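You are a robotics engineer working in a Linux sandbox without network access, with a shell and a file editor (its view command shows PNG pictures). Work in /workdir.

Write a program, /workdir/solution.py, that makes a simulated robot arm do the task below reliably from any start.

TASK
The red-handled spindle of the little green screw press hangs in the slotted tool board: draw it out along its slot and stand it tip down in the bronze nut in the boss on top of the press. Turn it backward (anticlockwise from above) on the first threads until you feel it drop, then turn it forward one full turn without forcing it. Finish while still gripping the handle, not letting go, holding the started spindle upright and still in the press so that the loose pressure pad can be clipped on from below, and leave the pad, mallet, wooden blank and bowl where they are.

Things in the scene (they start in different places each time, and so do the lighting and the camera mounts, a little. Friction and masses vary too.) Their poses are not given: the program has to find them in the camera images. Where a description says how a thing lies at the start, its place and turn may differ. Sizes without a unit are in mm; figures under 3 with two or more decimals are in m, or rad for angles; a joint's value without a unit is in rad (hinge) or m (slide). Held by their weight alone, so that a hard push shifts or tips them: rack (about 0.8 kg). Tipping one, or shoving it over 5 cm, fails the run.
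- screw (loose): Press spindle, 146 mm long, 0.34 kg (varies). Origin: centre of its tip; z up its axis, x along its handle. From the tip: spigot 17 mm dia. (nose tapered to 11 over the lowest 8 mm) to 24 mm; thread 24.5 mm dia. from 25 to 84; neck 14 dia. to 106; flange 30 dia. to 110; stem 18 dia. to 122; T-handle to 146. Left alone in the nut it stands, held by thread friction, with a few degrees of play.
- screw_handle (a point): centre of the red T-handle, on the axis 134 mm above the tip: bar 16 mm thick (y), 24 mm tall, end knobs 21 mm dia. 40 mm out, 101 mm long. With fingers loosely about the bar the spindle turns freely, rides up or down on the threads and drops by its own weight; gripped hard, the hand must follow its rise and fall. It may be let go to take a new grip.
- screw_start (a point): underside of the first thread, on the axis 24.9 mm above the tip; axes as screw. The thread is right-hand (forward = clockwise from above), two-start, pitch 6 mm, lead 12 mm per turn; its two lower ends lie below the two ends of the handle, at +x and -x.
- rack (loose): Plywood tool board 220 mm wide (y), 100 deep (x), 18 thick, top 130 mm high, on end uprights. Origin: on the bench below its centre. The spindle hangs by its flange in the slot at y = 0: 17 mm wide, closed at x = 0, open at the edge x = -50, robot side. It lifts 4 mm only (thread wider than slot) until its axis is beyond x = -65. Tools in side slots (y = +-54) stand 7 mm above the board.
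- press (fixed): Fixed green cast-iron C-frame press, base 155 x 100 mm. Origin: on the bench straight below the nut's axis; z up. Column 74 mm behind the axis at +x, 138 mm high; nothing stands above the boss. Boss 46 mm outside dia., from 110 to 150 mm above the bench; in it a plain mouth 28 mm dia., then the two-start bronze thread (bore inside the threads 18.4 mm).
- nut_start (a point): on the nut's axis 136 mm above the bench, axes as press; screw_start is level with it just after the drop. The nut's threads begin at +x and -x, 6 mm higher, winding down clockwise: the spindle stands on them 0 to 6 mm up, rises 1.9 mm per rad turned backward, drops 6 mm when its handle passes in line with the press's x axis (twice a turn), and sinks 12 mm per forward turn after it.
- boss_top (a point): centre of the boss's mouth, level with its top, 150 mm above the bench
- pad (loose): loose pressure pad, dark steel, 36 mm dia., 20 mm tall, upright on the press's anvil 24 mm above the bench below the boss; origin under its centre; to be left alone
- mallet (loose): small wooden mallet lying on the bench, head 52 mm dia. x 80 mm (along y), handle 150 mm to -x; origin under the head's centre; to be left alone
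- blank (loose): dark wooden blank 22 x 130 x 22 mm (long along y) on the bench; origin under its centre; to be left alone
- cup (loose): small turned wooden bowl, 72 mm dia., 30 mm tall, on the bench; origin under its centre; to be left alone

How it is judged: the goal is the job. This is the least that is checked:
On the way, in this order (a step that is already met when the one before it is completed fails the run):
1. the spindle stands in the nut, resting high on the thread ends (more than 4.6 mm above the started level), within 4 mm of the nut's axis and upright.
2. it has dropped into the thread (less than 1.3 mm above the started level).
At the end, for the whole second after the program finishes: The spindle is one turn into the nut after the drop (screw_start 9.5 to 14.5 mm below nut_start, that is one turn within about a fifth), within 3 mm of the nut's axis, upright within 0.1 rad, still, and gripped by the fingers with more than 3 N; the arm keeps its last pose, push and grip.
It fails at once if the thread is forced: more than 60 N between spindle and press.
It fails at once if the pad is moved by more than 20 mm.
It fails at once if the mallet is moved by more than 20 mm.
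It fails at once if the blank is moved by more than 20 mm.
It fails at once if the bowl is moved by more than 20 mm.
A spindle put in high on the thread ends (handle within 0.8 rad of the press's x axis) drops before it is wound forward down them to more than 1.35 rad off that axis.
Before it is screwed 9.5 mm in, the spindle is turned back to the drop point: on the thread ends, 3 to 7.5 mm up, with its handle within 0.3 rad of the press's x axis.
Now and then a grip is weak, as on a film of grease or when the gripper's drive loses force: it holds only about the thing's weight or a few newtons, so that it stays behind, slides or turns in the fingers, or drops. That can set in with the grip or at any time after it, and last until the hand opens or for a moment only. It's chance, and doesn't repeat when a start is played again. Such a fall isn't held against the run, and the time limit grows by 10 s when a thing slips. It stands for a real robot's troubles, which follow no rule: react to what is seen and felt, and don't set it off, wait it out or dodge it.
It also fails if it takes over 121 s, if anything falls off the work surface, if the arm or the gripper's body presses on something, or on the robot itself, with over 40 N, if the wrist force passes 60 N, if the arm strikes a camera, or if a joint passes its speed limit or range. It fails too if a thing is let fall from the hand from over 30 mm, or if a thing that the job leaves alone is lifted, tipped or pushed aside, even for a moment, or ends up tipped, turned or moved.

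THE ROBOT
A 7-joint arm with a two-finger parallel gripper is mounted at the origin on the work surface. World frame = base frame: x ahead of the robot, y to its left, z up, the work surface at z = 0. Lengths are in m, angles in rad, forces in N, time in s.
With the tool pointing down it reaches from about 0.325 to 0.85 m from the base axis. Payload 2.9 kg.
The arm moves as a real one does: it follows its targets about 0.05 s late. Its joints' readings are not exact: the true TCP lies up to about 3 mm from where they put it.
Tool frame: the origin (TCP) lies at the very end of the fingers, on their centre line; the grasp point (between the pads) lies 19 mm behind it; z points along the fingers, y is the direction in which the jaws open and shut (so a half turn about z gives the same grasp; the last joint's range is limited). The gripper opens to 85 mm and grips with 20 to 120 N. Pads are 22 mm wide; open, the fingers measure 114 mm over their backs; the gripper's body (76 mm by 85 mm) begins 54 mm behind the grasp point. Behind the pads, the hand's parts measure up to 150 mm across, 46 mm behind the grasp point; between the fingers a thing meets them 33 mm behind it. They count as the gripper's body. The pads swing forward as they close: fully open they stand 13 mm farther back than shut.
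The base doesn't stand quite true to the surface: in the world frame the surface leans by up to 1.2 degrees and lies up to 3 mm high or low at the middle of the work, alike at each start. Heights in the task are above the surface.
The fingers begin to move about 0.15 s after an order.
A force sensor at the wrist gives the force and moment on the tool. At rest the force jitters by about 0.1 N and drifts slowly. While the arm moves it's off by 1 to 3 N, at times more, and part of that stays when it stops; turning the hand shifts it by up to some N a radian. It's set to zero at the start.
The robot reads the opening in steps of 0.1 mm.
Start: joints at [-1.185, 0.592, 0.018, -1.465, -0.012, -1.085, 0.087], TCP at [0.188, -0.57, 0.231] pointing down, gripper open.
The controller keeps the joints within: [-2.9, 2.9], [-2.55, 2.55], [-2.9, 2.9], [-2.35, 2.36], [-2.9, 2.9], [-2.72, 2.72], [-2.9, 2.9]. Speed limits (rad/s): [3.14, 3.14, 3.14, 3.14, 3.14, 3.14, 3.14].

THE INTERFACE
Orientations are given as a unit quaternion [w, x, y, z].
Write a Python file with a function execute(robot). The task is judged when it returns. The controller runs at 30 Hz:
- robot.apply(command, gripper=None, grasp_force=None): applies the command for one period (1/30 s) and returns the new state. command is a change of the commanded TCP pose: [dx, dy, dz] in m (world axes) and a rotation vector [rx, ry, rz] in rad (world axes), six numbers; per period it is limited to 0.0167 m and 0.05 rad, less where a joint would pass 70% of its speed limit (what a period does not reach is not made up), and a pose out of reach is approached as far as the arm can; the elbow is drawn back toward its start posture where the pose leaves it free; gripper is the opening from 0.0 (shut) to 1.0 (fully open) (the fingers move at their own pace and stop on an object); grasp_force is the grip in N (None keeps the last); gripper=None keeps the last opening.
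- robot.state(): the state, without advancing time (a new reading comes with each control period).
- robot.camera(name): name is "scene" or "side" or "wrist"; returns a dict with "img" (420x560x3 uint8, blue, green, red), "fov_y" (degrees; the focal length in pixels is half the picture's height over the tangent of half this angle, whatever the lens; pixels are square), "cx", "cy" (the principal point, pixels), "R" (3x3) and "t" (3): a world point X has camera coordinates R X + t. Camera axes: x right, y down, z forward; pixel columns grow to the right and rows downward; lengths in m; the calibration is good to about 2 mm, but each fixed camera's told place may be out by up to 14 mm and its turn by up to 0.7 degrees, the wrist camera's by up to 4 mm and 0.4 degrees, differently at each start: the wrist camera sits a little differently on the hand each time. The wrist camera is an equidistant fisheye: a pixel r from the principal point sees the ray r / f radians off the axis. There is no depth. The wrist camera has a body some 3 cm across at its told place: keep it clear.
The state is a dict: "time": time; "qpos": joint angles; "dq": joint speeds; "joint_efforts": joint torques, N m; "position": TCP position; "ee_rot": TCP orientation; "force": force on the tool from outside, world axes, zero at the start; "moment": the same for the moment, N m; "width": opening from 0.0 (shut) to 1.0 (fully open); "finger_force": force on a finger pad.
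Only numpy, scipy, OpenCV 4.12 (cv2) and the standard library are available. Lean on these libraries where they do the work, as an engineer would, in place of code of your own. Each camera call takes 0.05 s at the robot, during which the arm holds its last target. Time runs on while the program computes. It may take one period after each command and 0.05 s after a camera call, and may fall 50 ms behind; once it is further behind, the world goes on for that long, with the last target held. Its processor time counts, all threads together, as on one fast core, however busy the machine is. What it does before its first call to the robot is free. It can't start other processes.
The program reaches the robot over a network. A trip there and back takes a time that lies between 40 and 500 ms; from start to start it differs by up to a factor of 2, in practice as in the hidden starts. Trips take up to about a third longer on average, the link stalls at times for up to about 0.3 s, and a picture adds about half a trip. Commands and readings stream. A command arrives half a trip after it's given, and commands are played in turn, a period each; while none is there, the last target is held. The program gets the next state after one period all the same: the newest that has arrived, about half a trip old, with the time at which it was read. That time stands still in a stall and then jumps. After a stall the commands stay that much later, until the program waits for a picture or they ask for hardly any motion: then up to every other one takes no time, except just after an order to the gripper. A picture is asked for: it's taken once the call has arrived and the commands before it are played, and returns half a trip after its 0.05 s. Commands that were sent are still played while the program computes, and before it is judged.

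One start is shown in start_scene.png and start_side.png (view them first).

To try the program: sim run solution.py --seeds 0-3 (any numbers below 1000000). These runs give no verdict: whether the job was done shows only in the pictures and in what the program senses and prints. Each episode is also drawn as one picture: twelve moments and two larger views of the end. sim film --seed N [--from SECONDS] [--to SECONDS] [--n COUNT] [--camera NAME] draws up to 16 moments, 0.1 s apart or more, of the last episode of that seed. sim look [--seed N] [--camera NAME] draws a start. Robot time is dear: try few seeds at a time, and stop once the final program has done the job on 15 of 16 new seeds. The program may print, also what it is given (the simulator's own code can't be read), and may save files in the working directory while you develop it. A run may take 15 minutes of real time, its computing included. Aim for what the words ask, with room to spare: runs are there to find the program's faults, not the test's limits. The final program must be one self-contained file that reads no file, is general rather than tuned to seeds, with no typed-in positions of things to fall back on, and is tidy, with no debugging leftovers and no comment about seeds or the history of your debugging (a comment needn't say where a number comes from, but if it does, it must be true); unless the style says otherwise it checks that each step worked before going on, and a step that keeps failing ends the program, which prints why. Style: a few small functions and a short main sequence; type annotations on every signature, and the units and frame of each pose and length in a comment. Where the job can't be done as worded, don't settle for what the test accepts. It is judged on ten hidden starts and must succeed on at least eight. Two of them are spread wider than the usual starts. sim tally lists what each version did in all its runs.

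View /workdir/start_scene.png

View /workdir/start_side.png

```bash
cd /workdir; ls -la; sim --help; sim run --help; sim look --help; sim film --help; nproc; python3 -V
```

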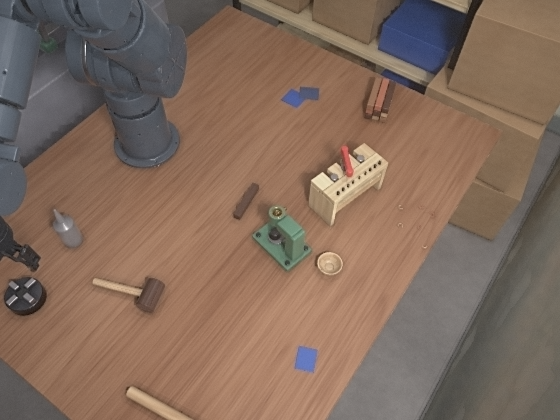

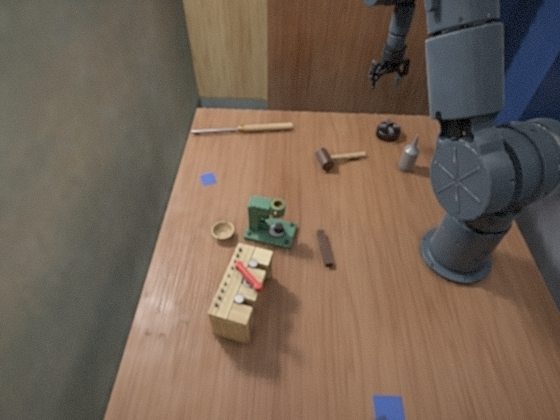

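```text
total 640
drwxr-xr-x  3 agent agent   4096 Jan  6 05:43 .
drwxr-xr-x 23 root  root    4096 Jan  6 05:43 ..
drwxr-xr-x  2 agent agent   4096 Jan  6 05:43 pics
-rw-r--r--  1 agent agent 312574 Jan  1  1970 start_scene.png
-rw-r--r--  1 agent agent 326412 Jan  1  1970 start_side.png
usage: sim [-h] {run,look,film,tally} ...

positional arguments:
  {run,look,film,tally}

options:
  -h, --help            show this help message and exit
usage: sim run [-h] [--seeds SEEDS] [--film] program

positional arguments:
  program

options:
  -h, --help     show this help message and exit
  --seeds SEEDS
  --film
usage: sim look [-h] [--seed SEED] [--camera CAMERA]

options:
  -h, --help       show this help message and exit
  --seed SEED
  --camera CAMERA
usage: sim film [-h] [--seed SEED] [--from START] [--to STOP] [--n N]
                [--camera CAMERA]

options:
  -h, --help       show this help message and exit
  --seed SEED
  --from START
  --to STOP
  --n N
  --camera CAMERA
4
Python 3.13.15
```

```bash
cd /workdir; for s in 1 2 3; do sim look --seed $s; done; sim look --seed 1 --camera wrist; ls pics; python3 -c "import cv2,scipy,numpy;print(cv2.__version__,scipy.__version__,numpy.__version__)"; python3 -c "import matplotlib"; sim tally
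```

```text
picture: /workdir/pics/look_1.png
picture: /workdir/pics/look_2.png
picture: /workdir/pics/look_3.png
picture: /workdir/pics/look_4.png
look_1.png
look_2.png
look_3.png
look_4.png
4.12.0 1.16.1 2.3.5
no runs yet
Traceback (most recent call last):
  File "<string>", line 1, in <module>
    import matplotlib
ModuleNotFoundError: No module named 'matplotlib'
```

View /workdir/pics/look_1.png

View /workdir/pics/look_2.png

View /workdir/pics/look_3.png

View /workdir/pics/look_4.png

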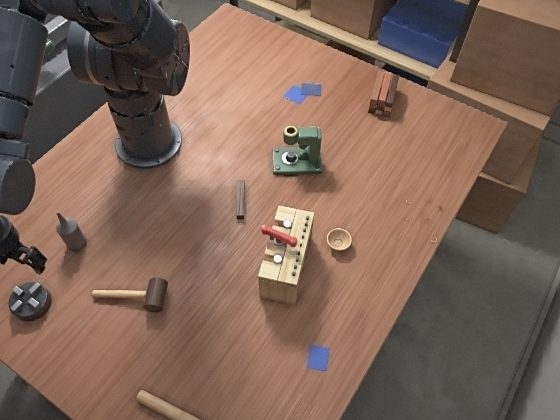

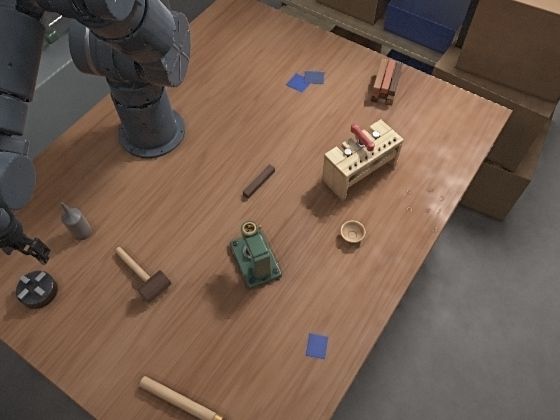

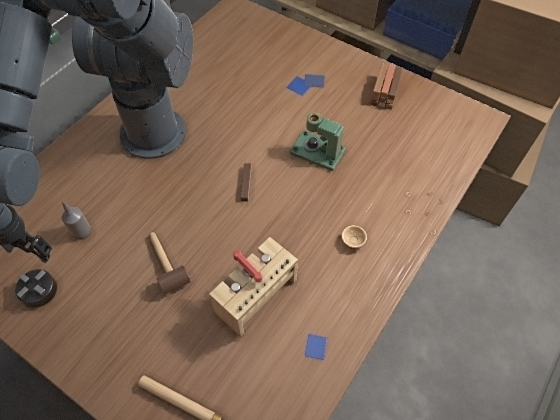

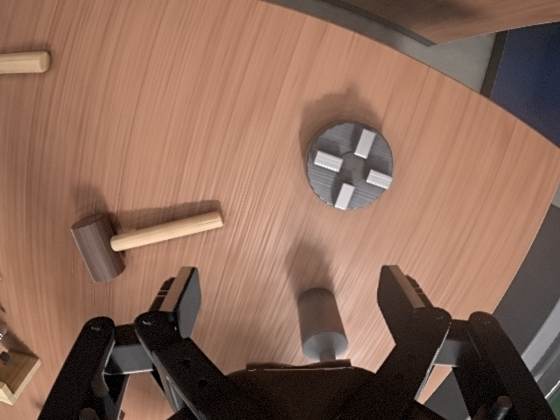

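```bash
cd /workdir; mkdir -p dev data; cat > dev/probe1.py <<'E'
import numpy as np, cv2, pickle, time
from scipy.spatial.transform import Rotation as Rot
def rot(q): return Rot.from_quat([q[1],q[2],q[3],q[0]])
def ray(c,uv):
    f=210/np.tan(np.radians(c['fov_y'])/2)
    d=np.array([(uv[0]-c['cx'])/f,(uv[1]-c['cy'])/f,1]);R=np.array(c['R'])
    return -R.T@np.array(c['t']),R.T@d
def blob(m):
    n,l,s,c=cv2.connectedComponentsWithStats(m.astype(np.uint8))
    return c[1+np.argmax(s[1:,4])]
def execute(robot):
    log=[];pics=[]
    s=robot.state();print(s)
    P=np.array(s['position']);Q=rot(s['ee_rot'])
    def snap(n):
        c=robot.camera(n);pics.append((n,c,robot.state()));return c
    def move(p,q,v=.3,w=1.0):
        nonlocal P,Q
        d=p-P;r=(q*Q.inv()).as_rotvec()
        n=int(30*1.5*max(np.linalg.norm(d)/v,np.linalg.norm(r)/w))+4
        u=np.linspace(0,1,n+1);u=np.diff(u*u*(3-2*u))
        for k in u:
            P=P+d*k;Q=Rot.from_rotvec(r*k)*Q
            log.append((P,Q.as_quat(),robot.apply(np.r_[d*k,r*k])))
        for k in range(18): log.append((P,Q.as_quat(),robot.apply(np.zeros(6))))
        s=log[-1][2];print(round(s['time'],2),P,np.array(s['position'])-P,np.round(s['qpos'],2),np.round(s['force'],2))
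    c=snap('scene');snap('side');w=snap('wrist')
    for n,cc,_ in pics: print(n,{k:v for k,v in cc.items() if k!='img'})
    h=cv2.cvtColor(c['img'],cv2.COLOR_BGR2HSV).astype(int)
    red=((h[...,0]<4)|(h[...,0]>172))&(h[...,1]>130)&(h[...,2]>100)
    gr=(h[...,0]>50)&(h[...,0]<90)&(h[...,1]>70);gr[:,:150]=0
    o,d=ray(c,blob(red));H=o+d*(.16-o[2])/d[2]
    o,d=ray(c,blob(gr));G=o+d*(.06-o[2])/d[2]
    print(H,G)
    Q0=Q
    move(P+[0,0,.08],Q)
    def down(y): return Rot.from_euler('z',y)*Rot.from_euler('x',np.pi)
    y0=np.arctan2(*Q.as_matrix()[[1,0],0]);print('yaw0',y0)
    move(np.array([.42,-.25,.33]),down(y0+.7))
    for T in (G,H):
        yb=y0+1.25+np.arctan2(T[1],T[0])
        for z,dy in ((.33,0),(.24,0),(.24,1.5),(.24,-1.5)):
            move(np.array([T[0],T[1],z]),down(yb+dy));snap('wrist')
    snap('scene');snap('side')
    pickle.dump((log,pics),open('/workdir/data/p1_%d.pkl'%int(H[0]*1e4),'wb'))
E
sim run dev/probe1.py --seeds 1; ls data
```

```text
seed 1: ran (34.72 s)
  peaks (forces smoothed over 0.04 s; joint_speed as a share of its limit): {'wrist_N': 2.29, 'joint_speed': 0.35}
  printed:
    {'time': 0.0, 'qpos': array([-1.18530401,  0.59201528,  0.02003229, -1.47125834, -0.01049339,
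           -1.08486599,  0.08719895]), 'dq': array([-0.0084684 , -0.00115323,  0.000481  ,  0.00297971,  0.0006931 ,
            0.0032933 ,  0.00191861]), 'joint_efforts': array([-8.85208576e-01, -1.26894126e+02, -7.52084363e+00,  2.24979419e+01,
           -1.79970471e+00, -1.20101752e-01,  3.84278291e-03]), 'position': array([ 0.18810927, -0.56629656,  0.22888585]), 'ee_rot': array([-0.00247503,  0.81068787, -0.58546899, -0.00226176]), 'force': array([0., 0., 0.]), 'moment': array([ 0.00446224, -0.01020939,  0.00302055]), 'finger_force': 0.0, 'width': 1.000327868852459}
    scene {'fov_y': 44.45592826952708, 'cx': 277.3887072912533, 'cy': 210.7176245270744, 'R': array([[ 0.83082139,  0.55629184,  0.0165893 ],
           [ 0.47369429, -0.69118622, -0.54577956],
           [-0.29214642,  0.46130359, -0.83776457]]), 't': array([-0.42770711, -0.22872652,  1.67988228])}
    side {'fov_y': 58.54625616840279, 'cx': 278.2185481049472, 'cy': 211.04848878799405, 'R': array([[-0.9990533 ,  0.03664222, -0.02344888],
           [ 0.04306873,  0.75713417, -0.65183811],
           [-0.00613085, -0.65223093, -0.75799553]]), 't': array([0.54934562, 0.09445333, 1.20354511])}
    wrist {'fov_y': 65.70646984690485, 'cx': 275.63178126486065, 'cy': 202.62332659929885, 'R': array([[-9.48984135e-01, -3.15323158e-01, -6.46438077e-04],
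           [-2.98769852e-01,  8.98506664e-01,  3.21593456e-01],
           [-1.00825035e-01,  3.05380224e-01, -9.46877622e-01]]), 't': array([0.01046813, 0.52289712, 0.56936347])}
    [ 0.60451178 -0.1371048   0.16      ] [0.48300426 0.19253297 0.06      ]
    2.23 [ 0.18810927 -0.56629656  0.30888585] [ 9.44121597e-05 -2.66116938e-03  3.61193429e-03] [-1.2   0.52  0.04 -1.36 -0.02 -1.27  0.09] [ 0.52  0.4  -0.79]
    yaw0 -1.2509205219696031
    4.9 [ 0.42 -0.25  0.33] [-0.00064145 -0.00488431  0.00310569] [-0.53  0.26  0.1  -1.68 -0.04 -1.19  0.14] [0.2  0.28 0.09]
    7.85 [0.48300426 0.19253297 0.33      ] [ 0.0009499  -0.00476209  0.00308712] [ 0.3   0.29  0.22 -1.64 -0.07 -1.21  0.16] [-0.16  1.06  0.1 ]
    9.44 [0.48300426 0.19253297 0.24      ] [-0.0015853  -0.0041903   0.00206286] [ 0.39  0.4   0.1  -1.75 -0.05 -0.99  0.13] [0.01 0.83 0.54]
    12.82 [0.48300426 0.19253297 0.24      ] [-0.00030303 -0.00411457  0.00086552] [ 0.34  0.39  0.16 -1.76 -0.06 -0.99 -1.35] [-0.58  0.64 -0.  ]
    18.49 [0.48300426 0.19253297 0.24      ] [-0.00190313 -0.00387903  0.00277388] [ 0.69  0.56 -0.33 -1.58  0.19 -1.04  1.43] [-0.62  0.25  0.29]
    21.44 [ 0.60451178 -0.1371048   0.33      ] [ 7.72661216e-05 -2.57217319e-03  2.67021850e-03] [-0.17  0.55  0.03 -1.25 -0.02 -1.34  0.08] [0.31 0.35 0.11]
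    23.03 [ 0.60451178 -0.1371048   0.24      ] [-9.37958206e-05 -4.08822195e-03  4.68307381e-04] [-0.16  0.62  0.02 -1.39 -0.02 -1.13  0.08] [0.37 0.74 0.4 ]
    26.42 [ 0.60451178 -0.1371048   0.24      ] [ 0.00098953 -0.00549476  0.0065137 ] [-0.3   0.56  0.23 -1.47 -0.13 -1.12 -1.33] [-0.29  0.54  0.27]
    32.07 [ 0.60451178 -0.1371048   0.24      ] [-0.00198129 -0.00291103  0.00279844] [-0.04  0.7  -0.2  -1.29  0.13 -1.17  1.48] [ 0.17  0.17 -0.15]
seed 1 drawn, picture: /workdir/pics/film_1_1.png
1 run
p1_6045.pkl
```

```bash
cd /workdir; cat > dev/v1.py <<'E'
import pickle,numpy as np,cv2
from scipy.spatial.transform import Rotation as Rot
np.set_printoptions(precision=4,suppress=True,linewidth=160)
log,pics=pickle.load(open('data/p1_6045.pkl','rb'))
W=[p for p in pics if p[0]=='wrist']
for n,c,s in W:
    q=s['ee_rot'];Q=Rot.from_quat([*q[1:],q[0]]).as_matrix()
    o=-c['R'].T@c['t'];print(s['time'],Q.T@(o-s['position']),Rot.from_matrix(Q.T@c['R'].T).as_rotvec(degrees=True))
im=[c['img'] for n,c,s in W[1:]]
cv2.imwrite('pics/a.png',np.vstack([np.hstack(im[0:2]),np.hstack(im[2:4])]))
cv2.imwrite('pics/b.png',np.vstack([np.hstack(im[4:6]),np.hstack(im[6:8])]))
for i in list(range(0,40,1))+list(range(40,len(log),12)):
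    P,Q,s=log[i];q=s['ee_rot']
    print(i,round(s['time'],3),P,(s['position']-P)*1e3,(Rot.from_quat([*q[1:],q[0]])*Rot.from_quat(Q).inv()).as_rotvec(),s['force'])
E
python3 dev/v1.py
```

View /workdir/pics/a.png

View /workdir/pics/b.png

```text
1.075 [ 0.0806 -0.0106 -0.1425] [-14.4689 -14.3897  89.1105]
8.2833 [ 0.0805 -0.0106 -0.1427] [-14.4694 -14.3536  89.0883]
9.8583 [ 0.0797 -0.0105 -0.1434] [-14.4398 -14.3501  89.1001]
13.2417 [ 0.0806 -0.0106 -0.1419] [-14.4422 -14.4134  89.0817]
18.9167 [ 0.0806 -0.0104 -0.1423] [-14.5127 -14.3284  89.1488]
21.8417 [ 0.0805 -0.0107 -0.1426] [-14.4667 -14.3649  89.0528]
23.4583 [ 0.0806 -0.0106 -0.1405] [-14.6201 -14.5267  89.0925]
26.8583 [ 0.0806 -0.0101 -0.1428] [-14.5955 -14.2014  89.1265]
32.5 [ 0.0806 -0.0104 -0.1422] [-14.521  -14.3224  89.1471]
0 1.108 [ 0.1881 -0.5663  0.2298] [-0.0137 -0.0088 -0.8389] [-0.0001 -0.     -0.    ] [-0.0957  0.3278 -0.0228]
1 1.133 [ 0.1881 -0.5663  0.2323] [-0.0122 -0.0067 -3.3773] [-0.0001 -0.     -0.    ] [-0.0235  0.2371 -0.0401]
2 1.192 [ 0.1881 -0.5663  0.2363] [ 0.0057 -0.0035 -7.3254] [-0.0001 -0.      0.    ] [-0.0326  0.2559 -0.1239]
3 1.233 [ 0.1881 -0.5663  0.2414] [  0.0112  -0.0026 -12.4403] [-0.0001 -0.      0.    ] [-0.0291  0.2898 -0.0311]
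4 1.258 [ 0.1881 -0.5663  0.2474] [  0.0017  -0.0058 -18.4941] [-0.0001 -0.     -0.    ] [ 0.0408  0.4034 -0.005 ]
5 1.3 [ 0.1881 -0.5663  0.2542] [ -0.0093  -0.0059 -25.256 ] [-0.0001 -0.     -0.    ] [0.0115 0.2166 0.0343]
6 1.333 [ 0.1881 -0.5663  0.2614] [ -0.0075  -0.0058 -32.479 ] [-0.0001 -0.     -0.    ] [0.0689 0.3075 0.0412]
7 1.367 [ 0.1881 -0.5663  0.2689] [  0.0028  -0.0043 -39.9396] [-0.0001 -0.     -0.    ] [0.0138 0.264  0.0801]
8 1.4 [ 0.1881 -0.5663  0.2763] [  0.0117   0.0002 -47.3938] [-0.0001 -0.0001  0.    ] [ 0.0931  0.1708 -0.0754]
9 1.425 [ 0.1881 -0.5663  0.2836] [  0.0284   0.049  -54.5049] [-0.0002 -0.0002  0.    ] [ 0.7695  0.0989 -0.906 ]
10 1.458 [ 0.1881 -0.5663  0.2903] [ -0.1612   0.6516 -60.2745] [ 0.0012  0.0002 -0.    ] [ 0.5883  1.1319 -2.9413]
11 1.483 [ 0.1881 -0.5663  0.2964] [ -0.4137   1.3047 -64.2917] [ 0.0031  0.001  -0.0001] [ 0.6274  0.954  -2.0578]
12 1.525 [ 0.1881 -0.5663  0.3015] [ -0.778    1.8693 -63.0257] [ 0.0051  0.0021 -0.0001] [ 0.1805  0.581  -1.515 ]
13 1.558 [ 0.1881 -0.5663  0.3054] [ -0.883    1.6418 -59.8113] [ 0.0043  0.0022 -0.0003] [-0.5991  0.7649 -0.996 ]
14 1.6 [ 0.1881 -0.5663  0.308 ] [ -0.4754   0.9757 -52.262 ] [0.0018 0.0011 0.    ] [-1.4596  2.8034 -2.1928]
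15 1.633 [ 0.1881 -0.5663  0.3089] [  0.3191   0.3999 -44.9176] [-0.0005 -0.0005  0.0006] [-1.053   2.1117 -0.9381]
16 1.658 [ 0.1881 -0.5663  0.3089] [  0.9328  -0.3272 -39.1195] [-0.0034 -0.002   0.0003] [-0.5615  1.6075  0.1556]
17 1.7 [ 0.1881 -0.5663  0.3089] [  1.5852  -0.4657 -30.7223] [-0.0051 -0.0037  0.0004] [-1.1012 -0.7332 -0.3919]
18 1.725 [ 0.1881 -0.5663  0.3089] [  1.7213  -0.2298 -25.9945] [-0.0044 -0.0038  0.0005] [-0.9582  0.0243 -0.5362]
19 1.758 [ 0.1881 -0.5663  0.3089] [  1.5353   0.043  -19.4494] [-0.0035 -0.0031  0.0009] [-1.0627  0.0491 -0.5927]
20 1.792 [ 0.1881 -0.5663  0.3089] [  1.3387   0.0083 -12.6446] [-0.004  -0.0028  0.001 ] [-1.8453  1.8756  0.9734]
21 1.825 [ 0.1881 -0.5663  0.3089] [ 1.3935 -0.4633 -6.242 ] [-0.0058 -0.0033  0.0011] [0.6992 1.3469 3.2403]
22 1.867 [ 0.1881 -0.5663  0.3089] [ 1.578  -1.1301 -0.0283] [-0.0081 -0.004   0.001 ] [-0.1815  0.5151  4.5673]
23 1.892 [ 0.1881 -0.5663  0.3089] [ 1.6436 -1.5083  2.5317] [-0.0093 -0.0042  0.001 ] [-0.214   0.2534  2.7729]
24 1.925 [ 0.1881 -0.5663  0.3089] [ 1.6541 -2.0755  4.5549] [-0.0106 -0.0044  0.001 ] [ 0.8484 -0.0193  2.0664]
25 1.958 [ 0.1881 -0.5663  0.3089] [ 1.5393 -2.4279  4.941 ] [-0.0111 -0.0042  0.0008] [0.2552 0.0066 1.3683]
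26 1.992 [ 0.1881 -0.5663  0.3089] [ 1.3161 -2.1964  4.1285] [-0.0096 -0.0036  0.0007] [0.018  0.3021 0.0857]
27 2.025 [ 0.1881 -0.5663  0.3089] [ 1.1141 -1.8887  3.3162] [-0.008  -0.0032  0.0004] [-0.0737  0.6224 -1.2905]
28 2.058 [ 0.1881 -0.5663  0.3089] [ 1.0336 -2.1431  3.4014] [-0.0083 -0.0033  0.0002] [-0.1212  0.2959 -0.748 ]
29 2.092 [ 0.1881 -0.5663  0.3089] [ 0.8584 -2.5189  4.0564] [-0.0096 -0.0034 -0.0001] [ 0.5085  0.202  -0.2508]
30 2.125 [ 0.1881 -0.5663  0.3089] [ 0.6082 -2.7775  4.5125] [-0.0106 -0.0032 -0.0003] [-0.0959  0.5057  0.6144]
31 2.158 [ 0.1881 -0.5663  0.3089] [ 0.382  -2.8416  4.3607] [-0.0104 -0.0029 -0.0004] [ 0.3421  0.2895 -0.0459]
32 2.2 [ 0.1881 -0.5663  0.3089] [ 0.1556 -2.6709  3.7572] [-0.0093 -0.0025 -0.0007] [ 0.3698  0.5427 -1.1815]
33 2.225 [ 0.1881 -0.5663  0.3089] [ 0.0944 -2.6612  3.6119] [-0.009  -0.0025 -0.0008] [ 0.5185  0.404  -0.7919]
34 2.258 [ 0.1883 -0.5661  0.3089] [-0.0999 -3.0665  3.8125] [-0.0095 -0.0026 -0.0015] [ 0.7389  0.5982 -0.3332]
35 2.292 [ 0.1888 -0.5653  0.309 ] [-0.658  -3.9724  4.13  ] [-0.0101 -0.0027 -0.0031] [0.5708 0.3968 0.1755]
36 2.325 [ 0.1897 -0.5641  0.309 ] [-1.6089 -5.1606  4.3527] [-0.0099 -0.0024 -0.0057] [0.0946 0.3685 0.2596]
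37 2.35 [ 0.1909 -0.5625  0.3091] [-2.8673 -6.7796  4.3493] [-0.0094 -0.0022 -0.0094] [0.1344 0.3435 0.0775]
38 2.392 [ 0.1924 -0.5605  0.3093] [-4.4429 -8.8805  4.2715] [-0.0091 -0.002  -0.014 ] [ 0.1183  0.5272 -0.1854]
39 2.425 [ 0.1942 -0.558   0.3094] [ -6.2266 -11.5215   4.229 ] [-0.0094 -0.0022 -0.0196] [ 0.0898  0.1349 -0.1391]
40 2.458 [ 0.1963 -0.5551  0.3096] [ -8.3166 -14.5163   4.1348] [-0.0096 -0.0022 -0.0259] [-0.0269  0.4046  0.044 ]
52 2.867 [ 0.2401 -0.4954  0.3136] [-39.6521 -51.7267  -5.9119] [ 0.0069  0.0067 -0.115 ] [ 0.0642  0.7977 -0.8126]
64 3.258 [ 0.3041 -0.4081  0.3194] [-51.3894 -71.336   -1.1764] [-0.0043  0.001  -0.1534] [ 0.9788  1.1219 -1.3296]
76 3.667 [ 0.368  -0.3209  0.3253] [-47.5675 -66.3464  -0.0196] [-0.0039 -0.0031 -0.1403] [-1.0862  0.6037 -1.8135]
88 4.067 [ 0.4118 -0.2612  0.3293] [-30.0632 -43.3482   1.8742] [-0.0049 -0.0062 -0.0883] [0.5059 2.0182 0.3805]
100 4.467 [ 0.42 -0.25  0.33] [-2.3316 -6.1356  2.9927] [-0.0069 -0.0098 -0.0062] [ 0.5254  0.7032 -0.104 ]
112 4.85 [ 0.42 -0.25  0.33] [-0.7088 -5.1331  3.7079] [-0.0109 -0.0051  0.0001] [0.6522 0.4037 0.3261]
124 5.233 [ 0.4241 -0.2214  0.33  ] [ -4.1982 -32.1719   2.4123] [-0.0055 -0.0047 -0.0605] [0.4562 0.561  0.0615]
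136 5.642 [ 0.4356 -0.1408  0.33  ] [-12.9606 -71.7464   0.5359] [-0.0006  0.0076 -0.1468] [ 1.0526  0.8995 -0.6488]
148 6.067 [ 0.4508 -0.0334  0.33  ] [-15.1821 -85.7181   2.6072] [-0.0002  0.0014 -0.1752] [ 1.2642 -1.6699  2.703 ]
160 6.458 [0.4663 0.075  0.33  ] [-15.4378 -85.1585   2.4422] [ 0.0044  0.001  -0.178 ] [ 0.9782  0.1819 -1.4098]
172 6.858 [0.4782 0.1589 0.33  ] [-12.382  -64.3932   4.1639] [ 0.0074 -0.0119 -0.1324] [ 0.9269  2.6748 -0.5933]
184 7.267 [0.483  0.1925 0.33  ] [ -4.289  -22.2372   3.1674] [ 0.0039 -0.0081 -0.0442] [ 0.3039 -0.447  -0.4507]
196 7.658 [0.483  0.1925 0.33  ] [ 0.1182 -3.1803  2.4123] [-0.0006 -0.0075  0.0018] [-0.3423 -0.5662  0.2998]
208 8.475 [0.483  0.1925 0.3043] [ 0.1211 -3.6829 28.0129] [ 0.0003 -0.0068 -0.0009] [ 0.2471  0.5965 -0.0831]
220 8.858 [0.483  0.1925 0.24  ] [ 1.6435 -2.8404 51.8815] [ 0.0021 -0.0091 -0.0018] [ 0.0612 -1.241   1.2773]
232 9.258 [0.483  0.1925 0.24  ] [-0.4842 -3.7087  2.0557] [-0.001  -0.0024 -0.001 ] [0.3125 0.8608 0.9308]
244 10.083 [0.483  0.1925 0.24  ] [-0.5371 -3.6967  2.409 ] [ 0.0007 -0.0059 -0.042 ] [0.2545 0.596  0.0184]
256 10.483 [0.483  0.1925 0.24  ] [-0.1602 -3.5286  2.3135] [ 0.0018 -0.0059 -0.1865] [1.1174 0.378  0.2096]
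268 10.892 [0.483  0.1925 0.24  ] [1.7962 1.5412 1.0585] [ 0.0102 -0.004  -0.2657] [-0.178   0.964  -0.4061]
280 11.283 [0.483  0.1925 0.24  ] [ 1.2975  1.1183 -0.6669] [ 0.0099  0.0013 -0.2897] [0.0388 1.6705 0.373 ]
292 11.692 [0.483  0.1925 0.24  ] [ 1.5013  1.2252 -0.6671] [ 0.0117  0.003  -0.2339] [-0.8479  0.678  -1.0076]
304 12.083 [0.483  0.1925 0.24  ] [ 2.0163  1.5049 -0.6587] [ 0.0133  0.003  -0.1264] [ 0.4237  0.9418 -1.3096]
316 12.492 [0.483  0.1925 0.24  ] [ 2.2168 -1.0212 -0.4889] [ 0.0112  0.0015 -0.0045] [-0.8612  0.5285  0.6516]
328 13.317 [0.483  0.1925 0.24  ] [ 0.6706 -3.2754  5.06  ] [ 0.0083 -0.0047  0.0009] [0.3475 1.4    0.2354]
340 13.725 [0.483  0.1925 0.24  ] [ 0.1155 -3.5176  2.5117] [0.0072 0.     0.0719] [-0.1309  0.5098 -0.37  ]
352 14.117 [0.483  0.1925 0.24  ] [-0.1089 -3.3512  2.3657] [ 0.0068 -0.0006  0.1491] [ 0.1691  0.6304 -0.1755]
364 14.517 [0.483  0.1925 0.24  ] [-0.1365 -3.2666  2.2847] [ 0.0064 -0.0021  0.2091] [-0.8034  1.5167 -0.131 ]
376 14.917 [0.483  0.1925 0.24  ] [-0.1748 -3.1304  2.2079] [ 0.0055 -0.0038  0.2521] [-0.0845  1.017   0.1191]
388 15.317 [0.483  0.1925 0.24  ] [-0.2206 -2.9775  2.1096] [ 0.0037 -0.0053  0.2781] [ 0.0242  1.391  -1.21  ]
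400 15.725 [0.483  0.1925 0.24  ] [-0.2639 -2.8117  1.9885] [ 0.0013 -0.006   0.2802] [-0.1212  0.8899 -0.8748]
412 16.117 [0.483  0.1925 0.24  ] [-0.3035 -2.6553  1.8676] [-0.0011 -0.0058  0.3026] [-0.5388 -0.4222 -0.9034]
424 16.517 [0.483  0.1925 0.24  ] [-0.3336 -2.5122  1.7466] [-0.0033 -0.0047  0.2755] [-0.7305  0.2387 -0.1438]
436 16.917 [0.483  0.1925 0.24  ] [-0.3545 -2.404   1.6349] [-0.0049 -0.0031  0.2298] [1.2555 0.0713 0.5675]
448 17.308 [0.483  0.1925 0.24  ] [-0.3622 -2.345   1.5575] [-0.0059 -0.0016  0.1706] [ 0.8494 -0.2487 -1.101 ]
460 17.717 [0.483  0.1925 0.24  ] [-0.4277 -2.3354  1.5617] [-0.0063 -0.0008  0.0814] [ 0.7504  1.1194 -0.3051]
472 18.117 [0.483  0.1925 0.24  ] [ 0.4433 -0.0054 -0.1718] [-0.0088  0.0019  0.0058] [ 0.8282  0.1351 -0.0521]
484 18.95 [0.4831 0.1922 0.2401] [-0.4108 -3.1874  2.4986] [-0.0062 -0.0011 -0.0017] [ 0.4064 -0.0466 -0.1933]
496 19.35 [0.4986 0.1503 0.2515] [-13.9111  34.3267  -8.7547] [-0.0074 -0.0013 -0.1009] [-0.4861  0.7997 -0.9085]
508 19.742 [0.5313 0.0616 0.2757] [-25.5145  66.9765 -19.2102] [-0.0047 -0.009  -0.1935] [ 0.1114 -0.4947  0.573 ]
520 20.15 [ 0.5683 -0.0388  0.3031] [-28.8664  69.6951 -21.303 ] [-0.0052 -0.0072 -0.205 ] [-1.2411  1.      1.6307]
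532 20.558 [ 0.5966 -0.1158  0.3242] [-19.7007  46.7935  -8.2832] [-0.0036 -0.0202 -0.1456] [ 0.1274 -0.2085  0.1558]
544 20.958 [ 0.6045 -0.1371  0.33  ] [-3.8607  3.2094  2.4929] [-0.0055 -0.0184 -0.0308] [-0.0694 -0.3151 -0.4742]
556 21.358 [ 0.6045 -0.1371  0.33  ] [-0.3474 -3.3414  2.7623] [-0.0034 -0.008  -0.0007] [ 0.0974  0.2889 -0.0708]
568 22.167 [ 0.6045 -0.1371  0.281 ] [ 0.0591 -3.4943 51.2981] [-0.0028 -0.0062 -0.0008] [0.3358 0.5634 0.0688]
580 22.542 [ 0.6045 -0.1371  0.24  ] [ 0.449  -7.0106 28.5316] [-0.0045 -0.0036 -0.0054] [ 0.5769 -0.2822 -1.1724]
592 22.967 [ 0.6045 -0.1371  0.24  ] [-0.0251 -4.5295  0.4587] [-0.003  -0.0015 -0.0019] [0.3914 0.8938 0.1662]
604 23.783 [ 0.6045 -0.1371  0.24  ] [-0.2819 -3.904   2.4732] [-0.0034 -0.006  -0.0819] [0.4117 0.5603 0.0523]
616 24.183 [ 0.6045 -0.1371  0.24  ] [0.3167 1.1905 2.3084] [ 0.0036 -0.0069 -0.2071] [0.0988 0.3691 1.1803]
628 24.575 [ 0.6045 -0.1371  0.24  ] [0.2236 1.0947 2.3844] [ 0.0058 -0.0067 -0.2787] [-0.052   0.2026 -0.5444]
640 24.983 [ 0.6045 -0.1371  0.24  ] [0.1174 0.9509 2.4989] [ 0.008  -0.0059 -0.2795] [ 0.8325 -0.1366 -0.8887]
652 25.375 [ 0.6045 -0.1371  0.24  ] [0.2    0.788  2.5755] [ 0.0097 -0.0052 -0.2212] [-0.4335  1.5438  0.0077]
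664 25.775 [ 0.6045 -0.1371  0.24  ] [0.6915 0.6722 2.6049] [ 0.0104 -0.0059 -0.087 ] [-0.6252  1.3779 -0.1624]
676 26.183 [ 0.6045 -0.1371  0.24  ] [-0.9108 -3.0422  2.8793] [ 0.0064 -0.0053  0.0006] [ 0.3163  0.4636 -0.2084]
688 27.008 [ 0.6045 -0.1371  0.24  ] [ 0.2086 -3.6112  2.2426] [ 0.0053 -0.004   0.0105] [-0.0284  0.6911  0.1065]
700 27.425 [ 0.6045 -0.1371  0.24  ] [-0.2698 -3.5309  2.4489] [ 0.0058 -0.0032  0.0919] [0.142  0.9382 0.2048]
712 27.817 [ 0.6045 -0.1371  0.24  ] [ 0.103  -3.3445  2.3381] [ 0.005  -0.0049  0.1657] [-0.6897  0.5553  0.7765]
724 28.217 [ 0.6045 -0.1371  0.24  ] [ 0.6636 -3.2745  2.2019] [ 0.0034 -0.0074  0.227 ] [0.2831 1.5341 0.485 ]
736 28.608 [ 0.6045 -0.1371  0.24  ] [ 0.1611 -3.0187  2.1432] [ 0.002  -0.0067  0.2742] [ 0.2796 -0.0445  0.2958]
748 29.025 [ 0.6045 -0.1371  0.24  ] [ 0.2244 -2.8303  2.0213] [-0.0004 -0.0067  0.2818] [0.9418 0.3107 0.2158]
760 29.425 [ 0.6045 -0.1371  0.24  ] [ 0.2879 -2.6511  1.892 ] [-0.0026 -0.0058  0.2864] [0.0094 1.2491 0.2949]
772 29.817 [ 0.6045 -0.1371  0.24  ] [ 0.3442 -2.4993  1.7592] [-0.0043 -0.004   0.2816] [ 0.1122  0.4656 -0.2894]
784 30.225 [ 0.6045 -0.1371  0.24  ] [ 0.3921 -2.3752  1.6341] [-0.0053 -0.0018  0.2439] [ 0.3371  0.4733 -0.0077]
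796 30.608 [ 0.6045 -0.1371  0.24  ] [ 0.426  -2.3003  1.5463] [-0.0056  0.0003  0.2092] [0.6036 0.1669 1.0601]
808 31.025 [ 0.6045 -0.1371  0.24  ] [ 0.444  -2.2704  1.4868] [-0.0054  0.0019  0.1328] [-0.0032 -0.4213 -0.9574]
820 31.408 [ 0.6045 -0.1371  0.24  ] [ 0.336  -2.2202  1.5302] [-0.0053  0.0022  0.0522] [-0.2853 -0.3206  0.9587]
832 31.817 [ 0.6045 -0.1371  0.24  ] [ 0.0287 -2.0991  0.309 ] [-0.0053  0.0076  0.    ] [-0.7428  0.0022  0.422 ]
```

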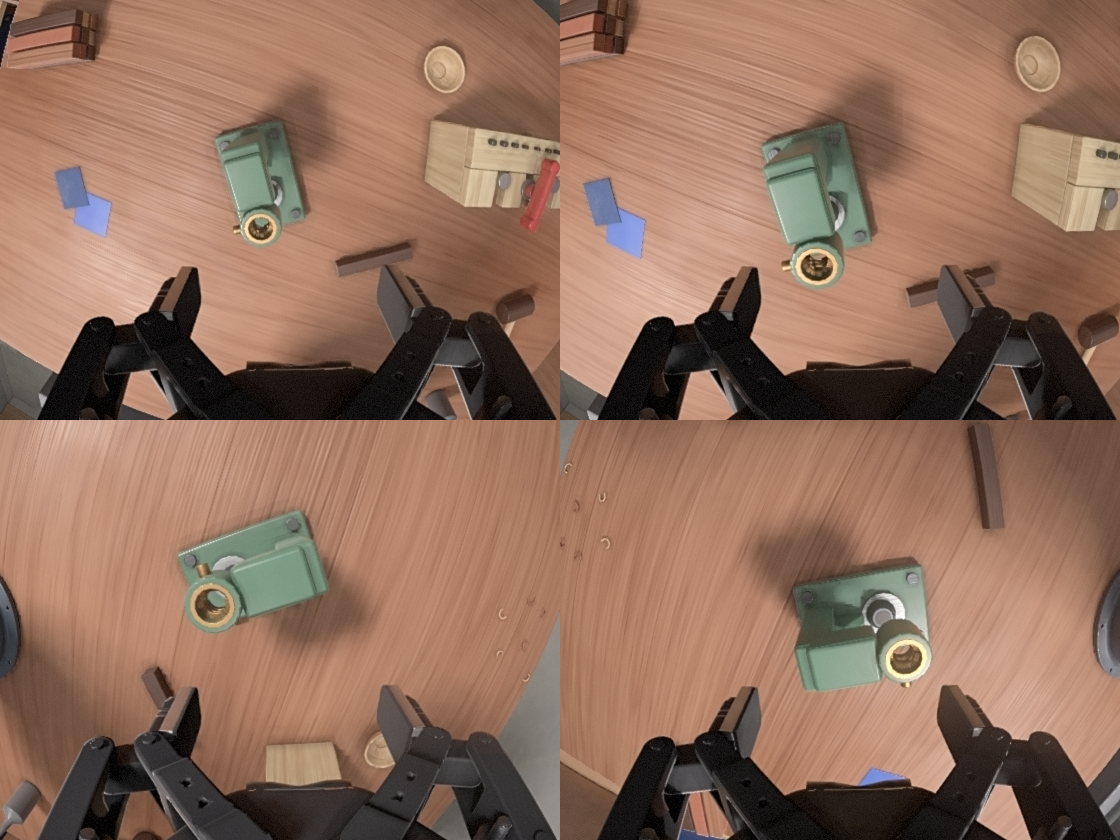

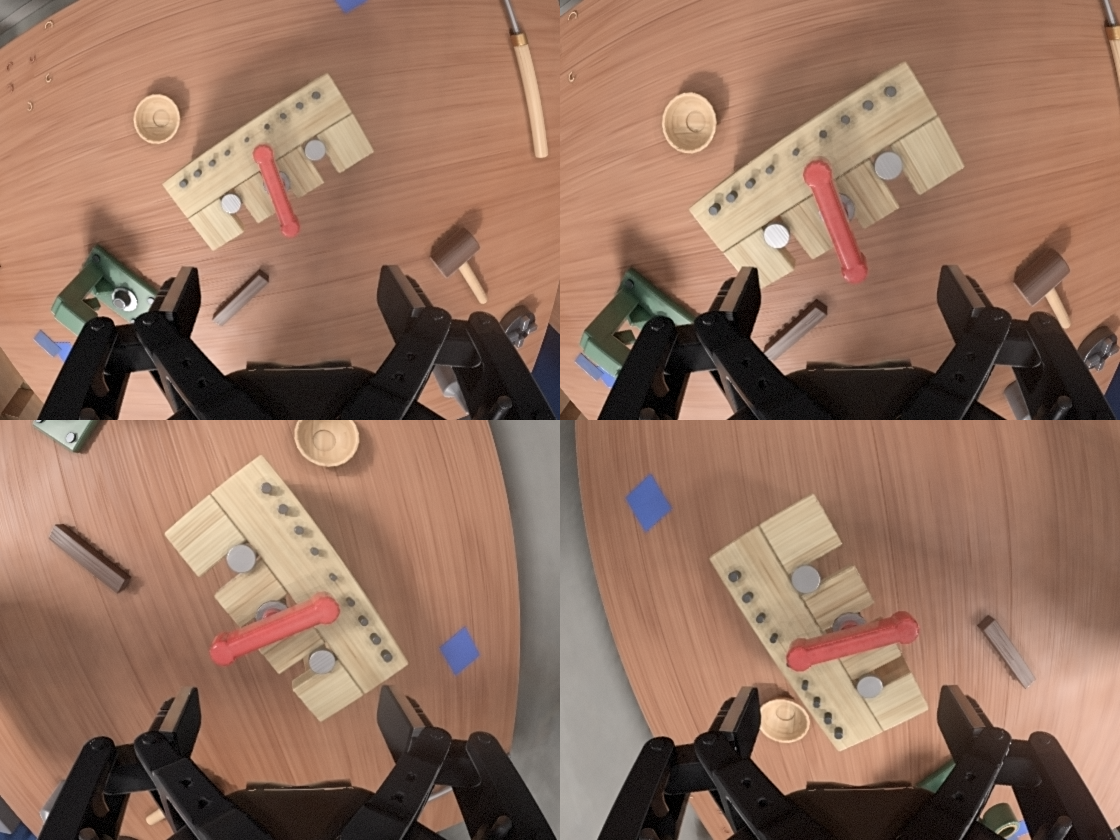

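```bash
cd /workdir; cat > dev/v2.py <<'E'
import pickle,numpy as np,cv2
log,pics=pickle.load(open('data/p1_6045.pkl','rb'))
W=[p[1] for p in pics if p[0]=='wrist'][1:]
def proj(c,X):
    f=210/np.tan(np.radians(c['fov_y'])/2);Y=X@c['R'].T+c['t']
    r=np.hypot(Y[...,0],Y[...,1]);k=f*np.arctan2(r,Y[...,2])/r
    return np.stack([Y[...,0]*k+c['cx'],Y[...,1]*k+c['cy']],-1)
def rect(c,ctr,half,res):
    a=np.arange(-half,half,res);X,Y=np.meshgrid(a,-a)
    uv=proj(c,np.stack([X,Y,0*X],-1)+ctr).astype(np.float32)
    return cv2.remap(c['img'],uv,None,cv2.INTER_CUBIC)
im=[rect(c,np.array([.49,.2,.15]),.1,.0004) for c in W[:4]]
cv2.imwrite('pics/a.png',np.vstack([np.hstack(im[0:2]),np.hstack(im[2:4])]))
im=[rect(c,np.array([.6045,-.137,.13]),.14,.0005) for c in W[4:]]
cv2.imwrite('pics/b.png',np.vstack([np.hstack(im[0:2]),np.hstack(im[2:4])]))
E
python3 dev/v2.py
```

View /workdir/pics/a.png

View /workdir/pics/b.png

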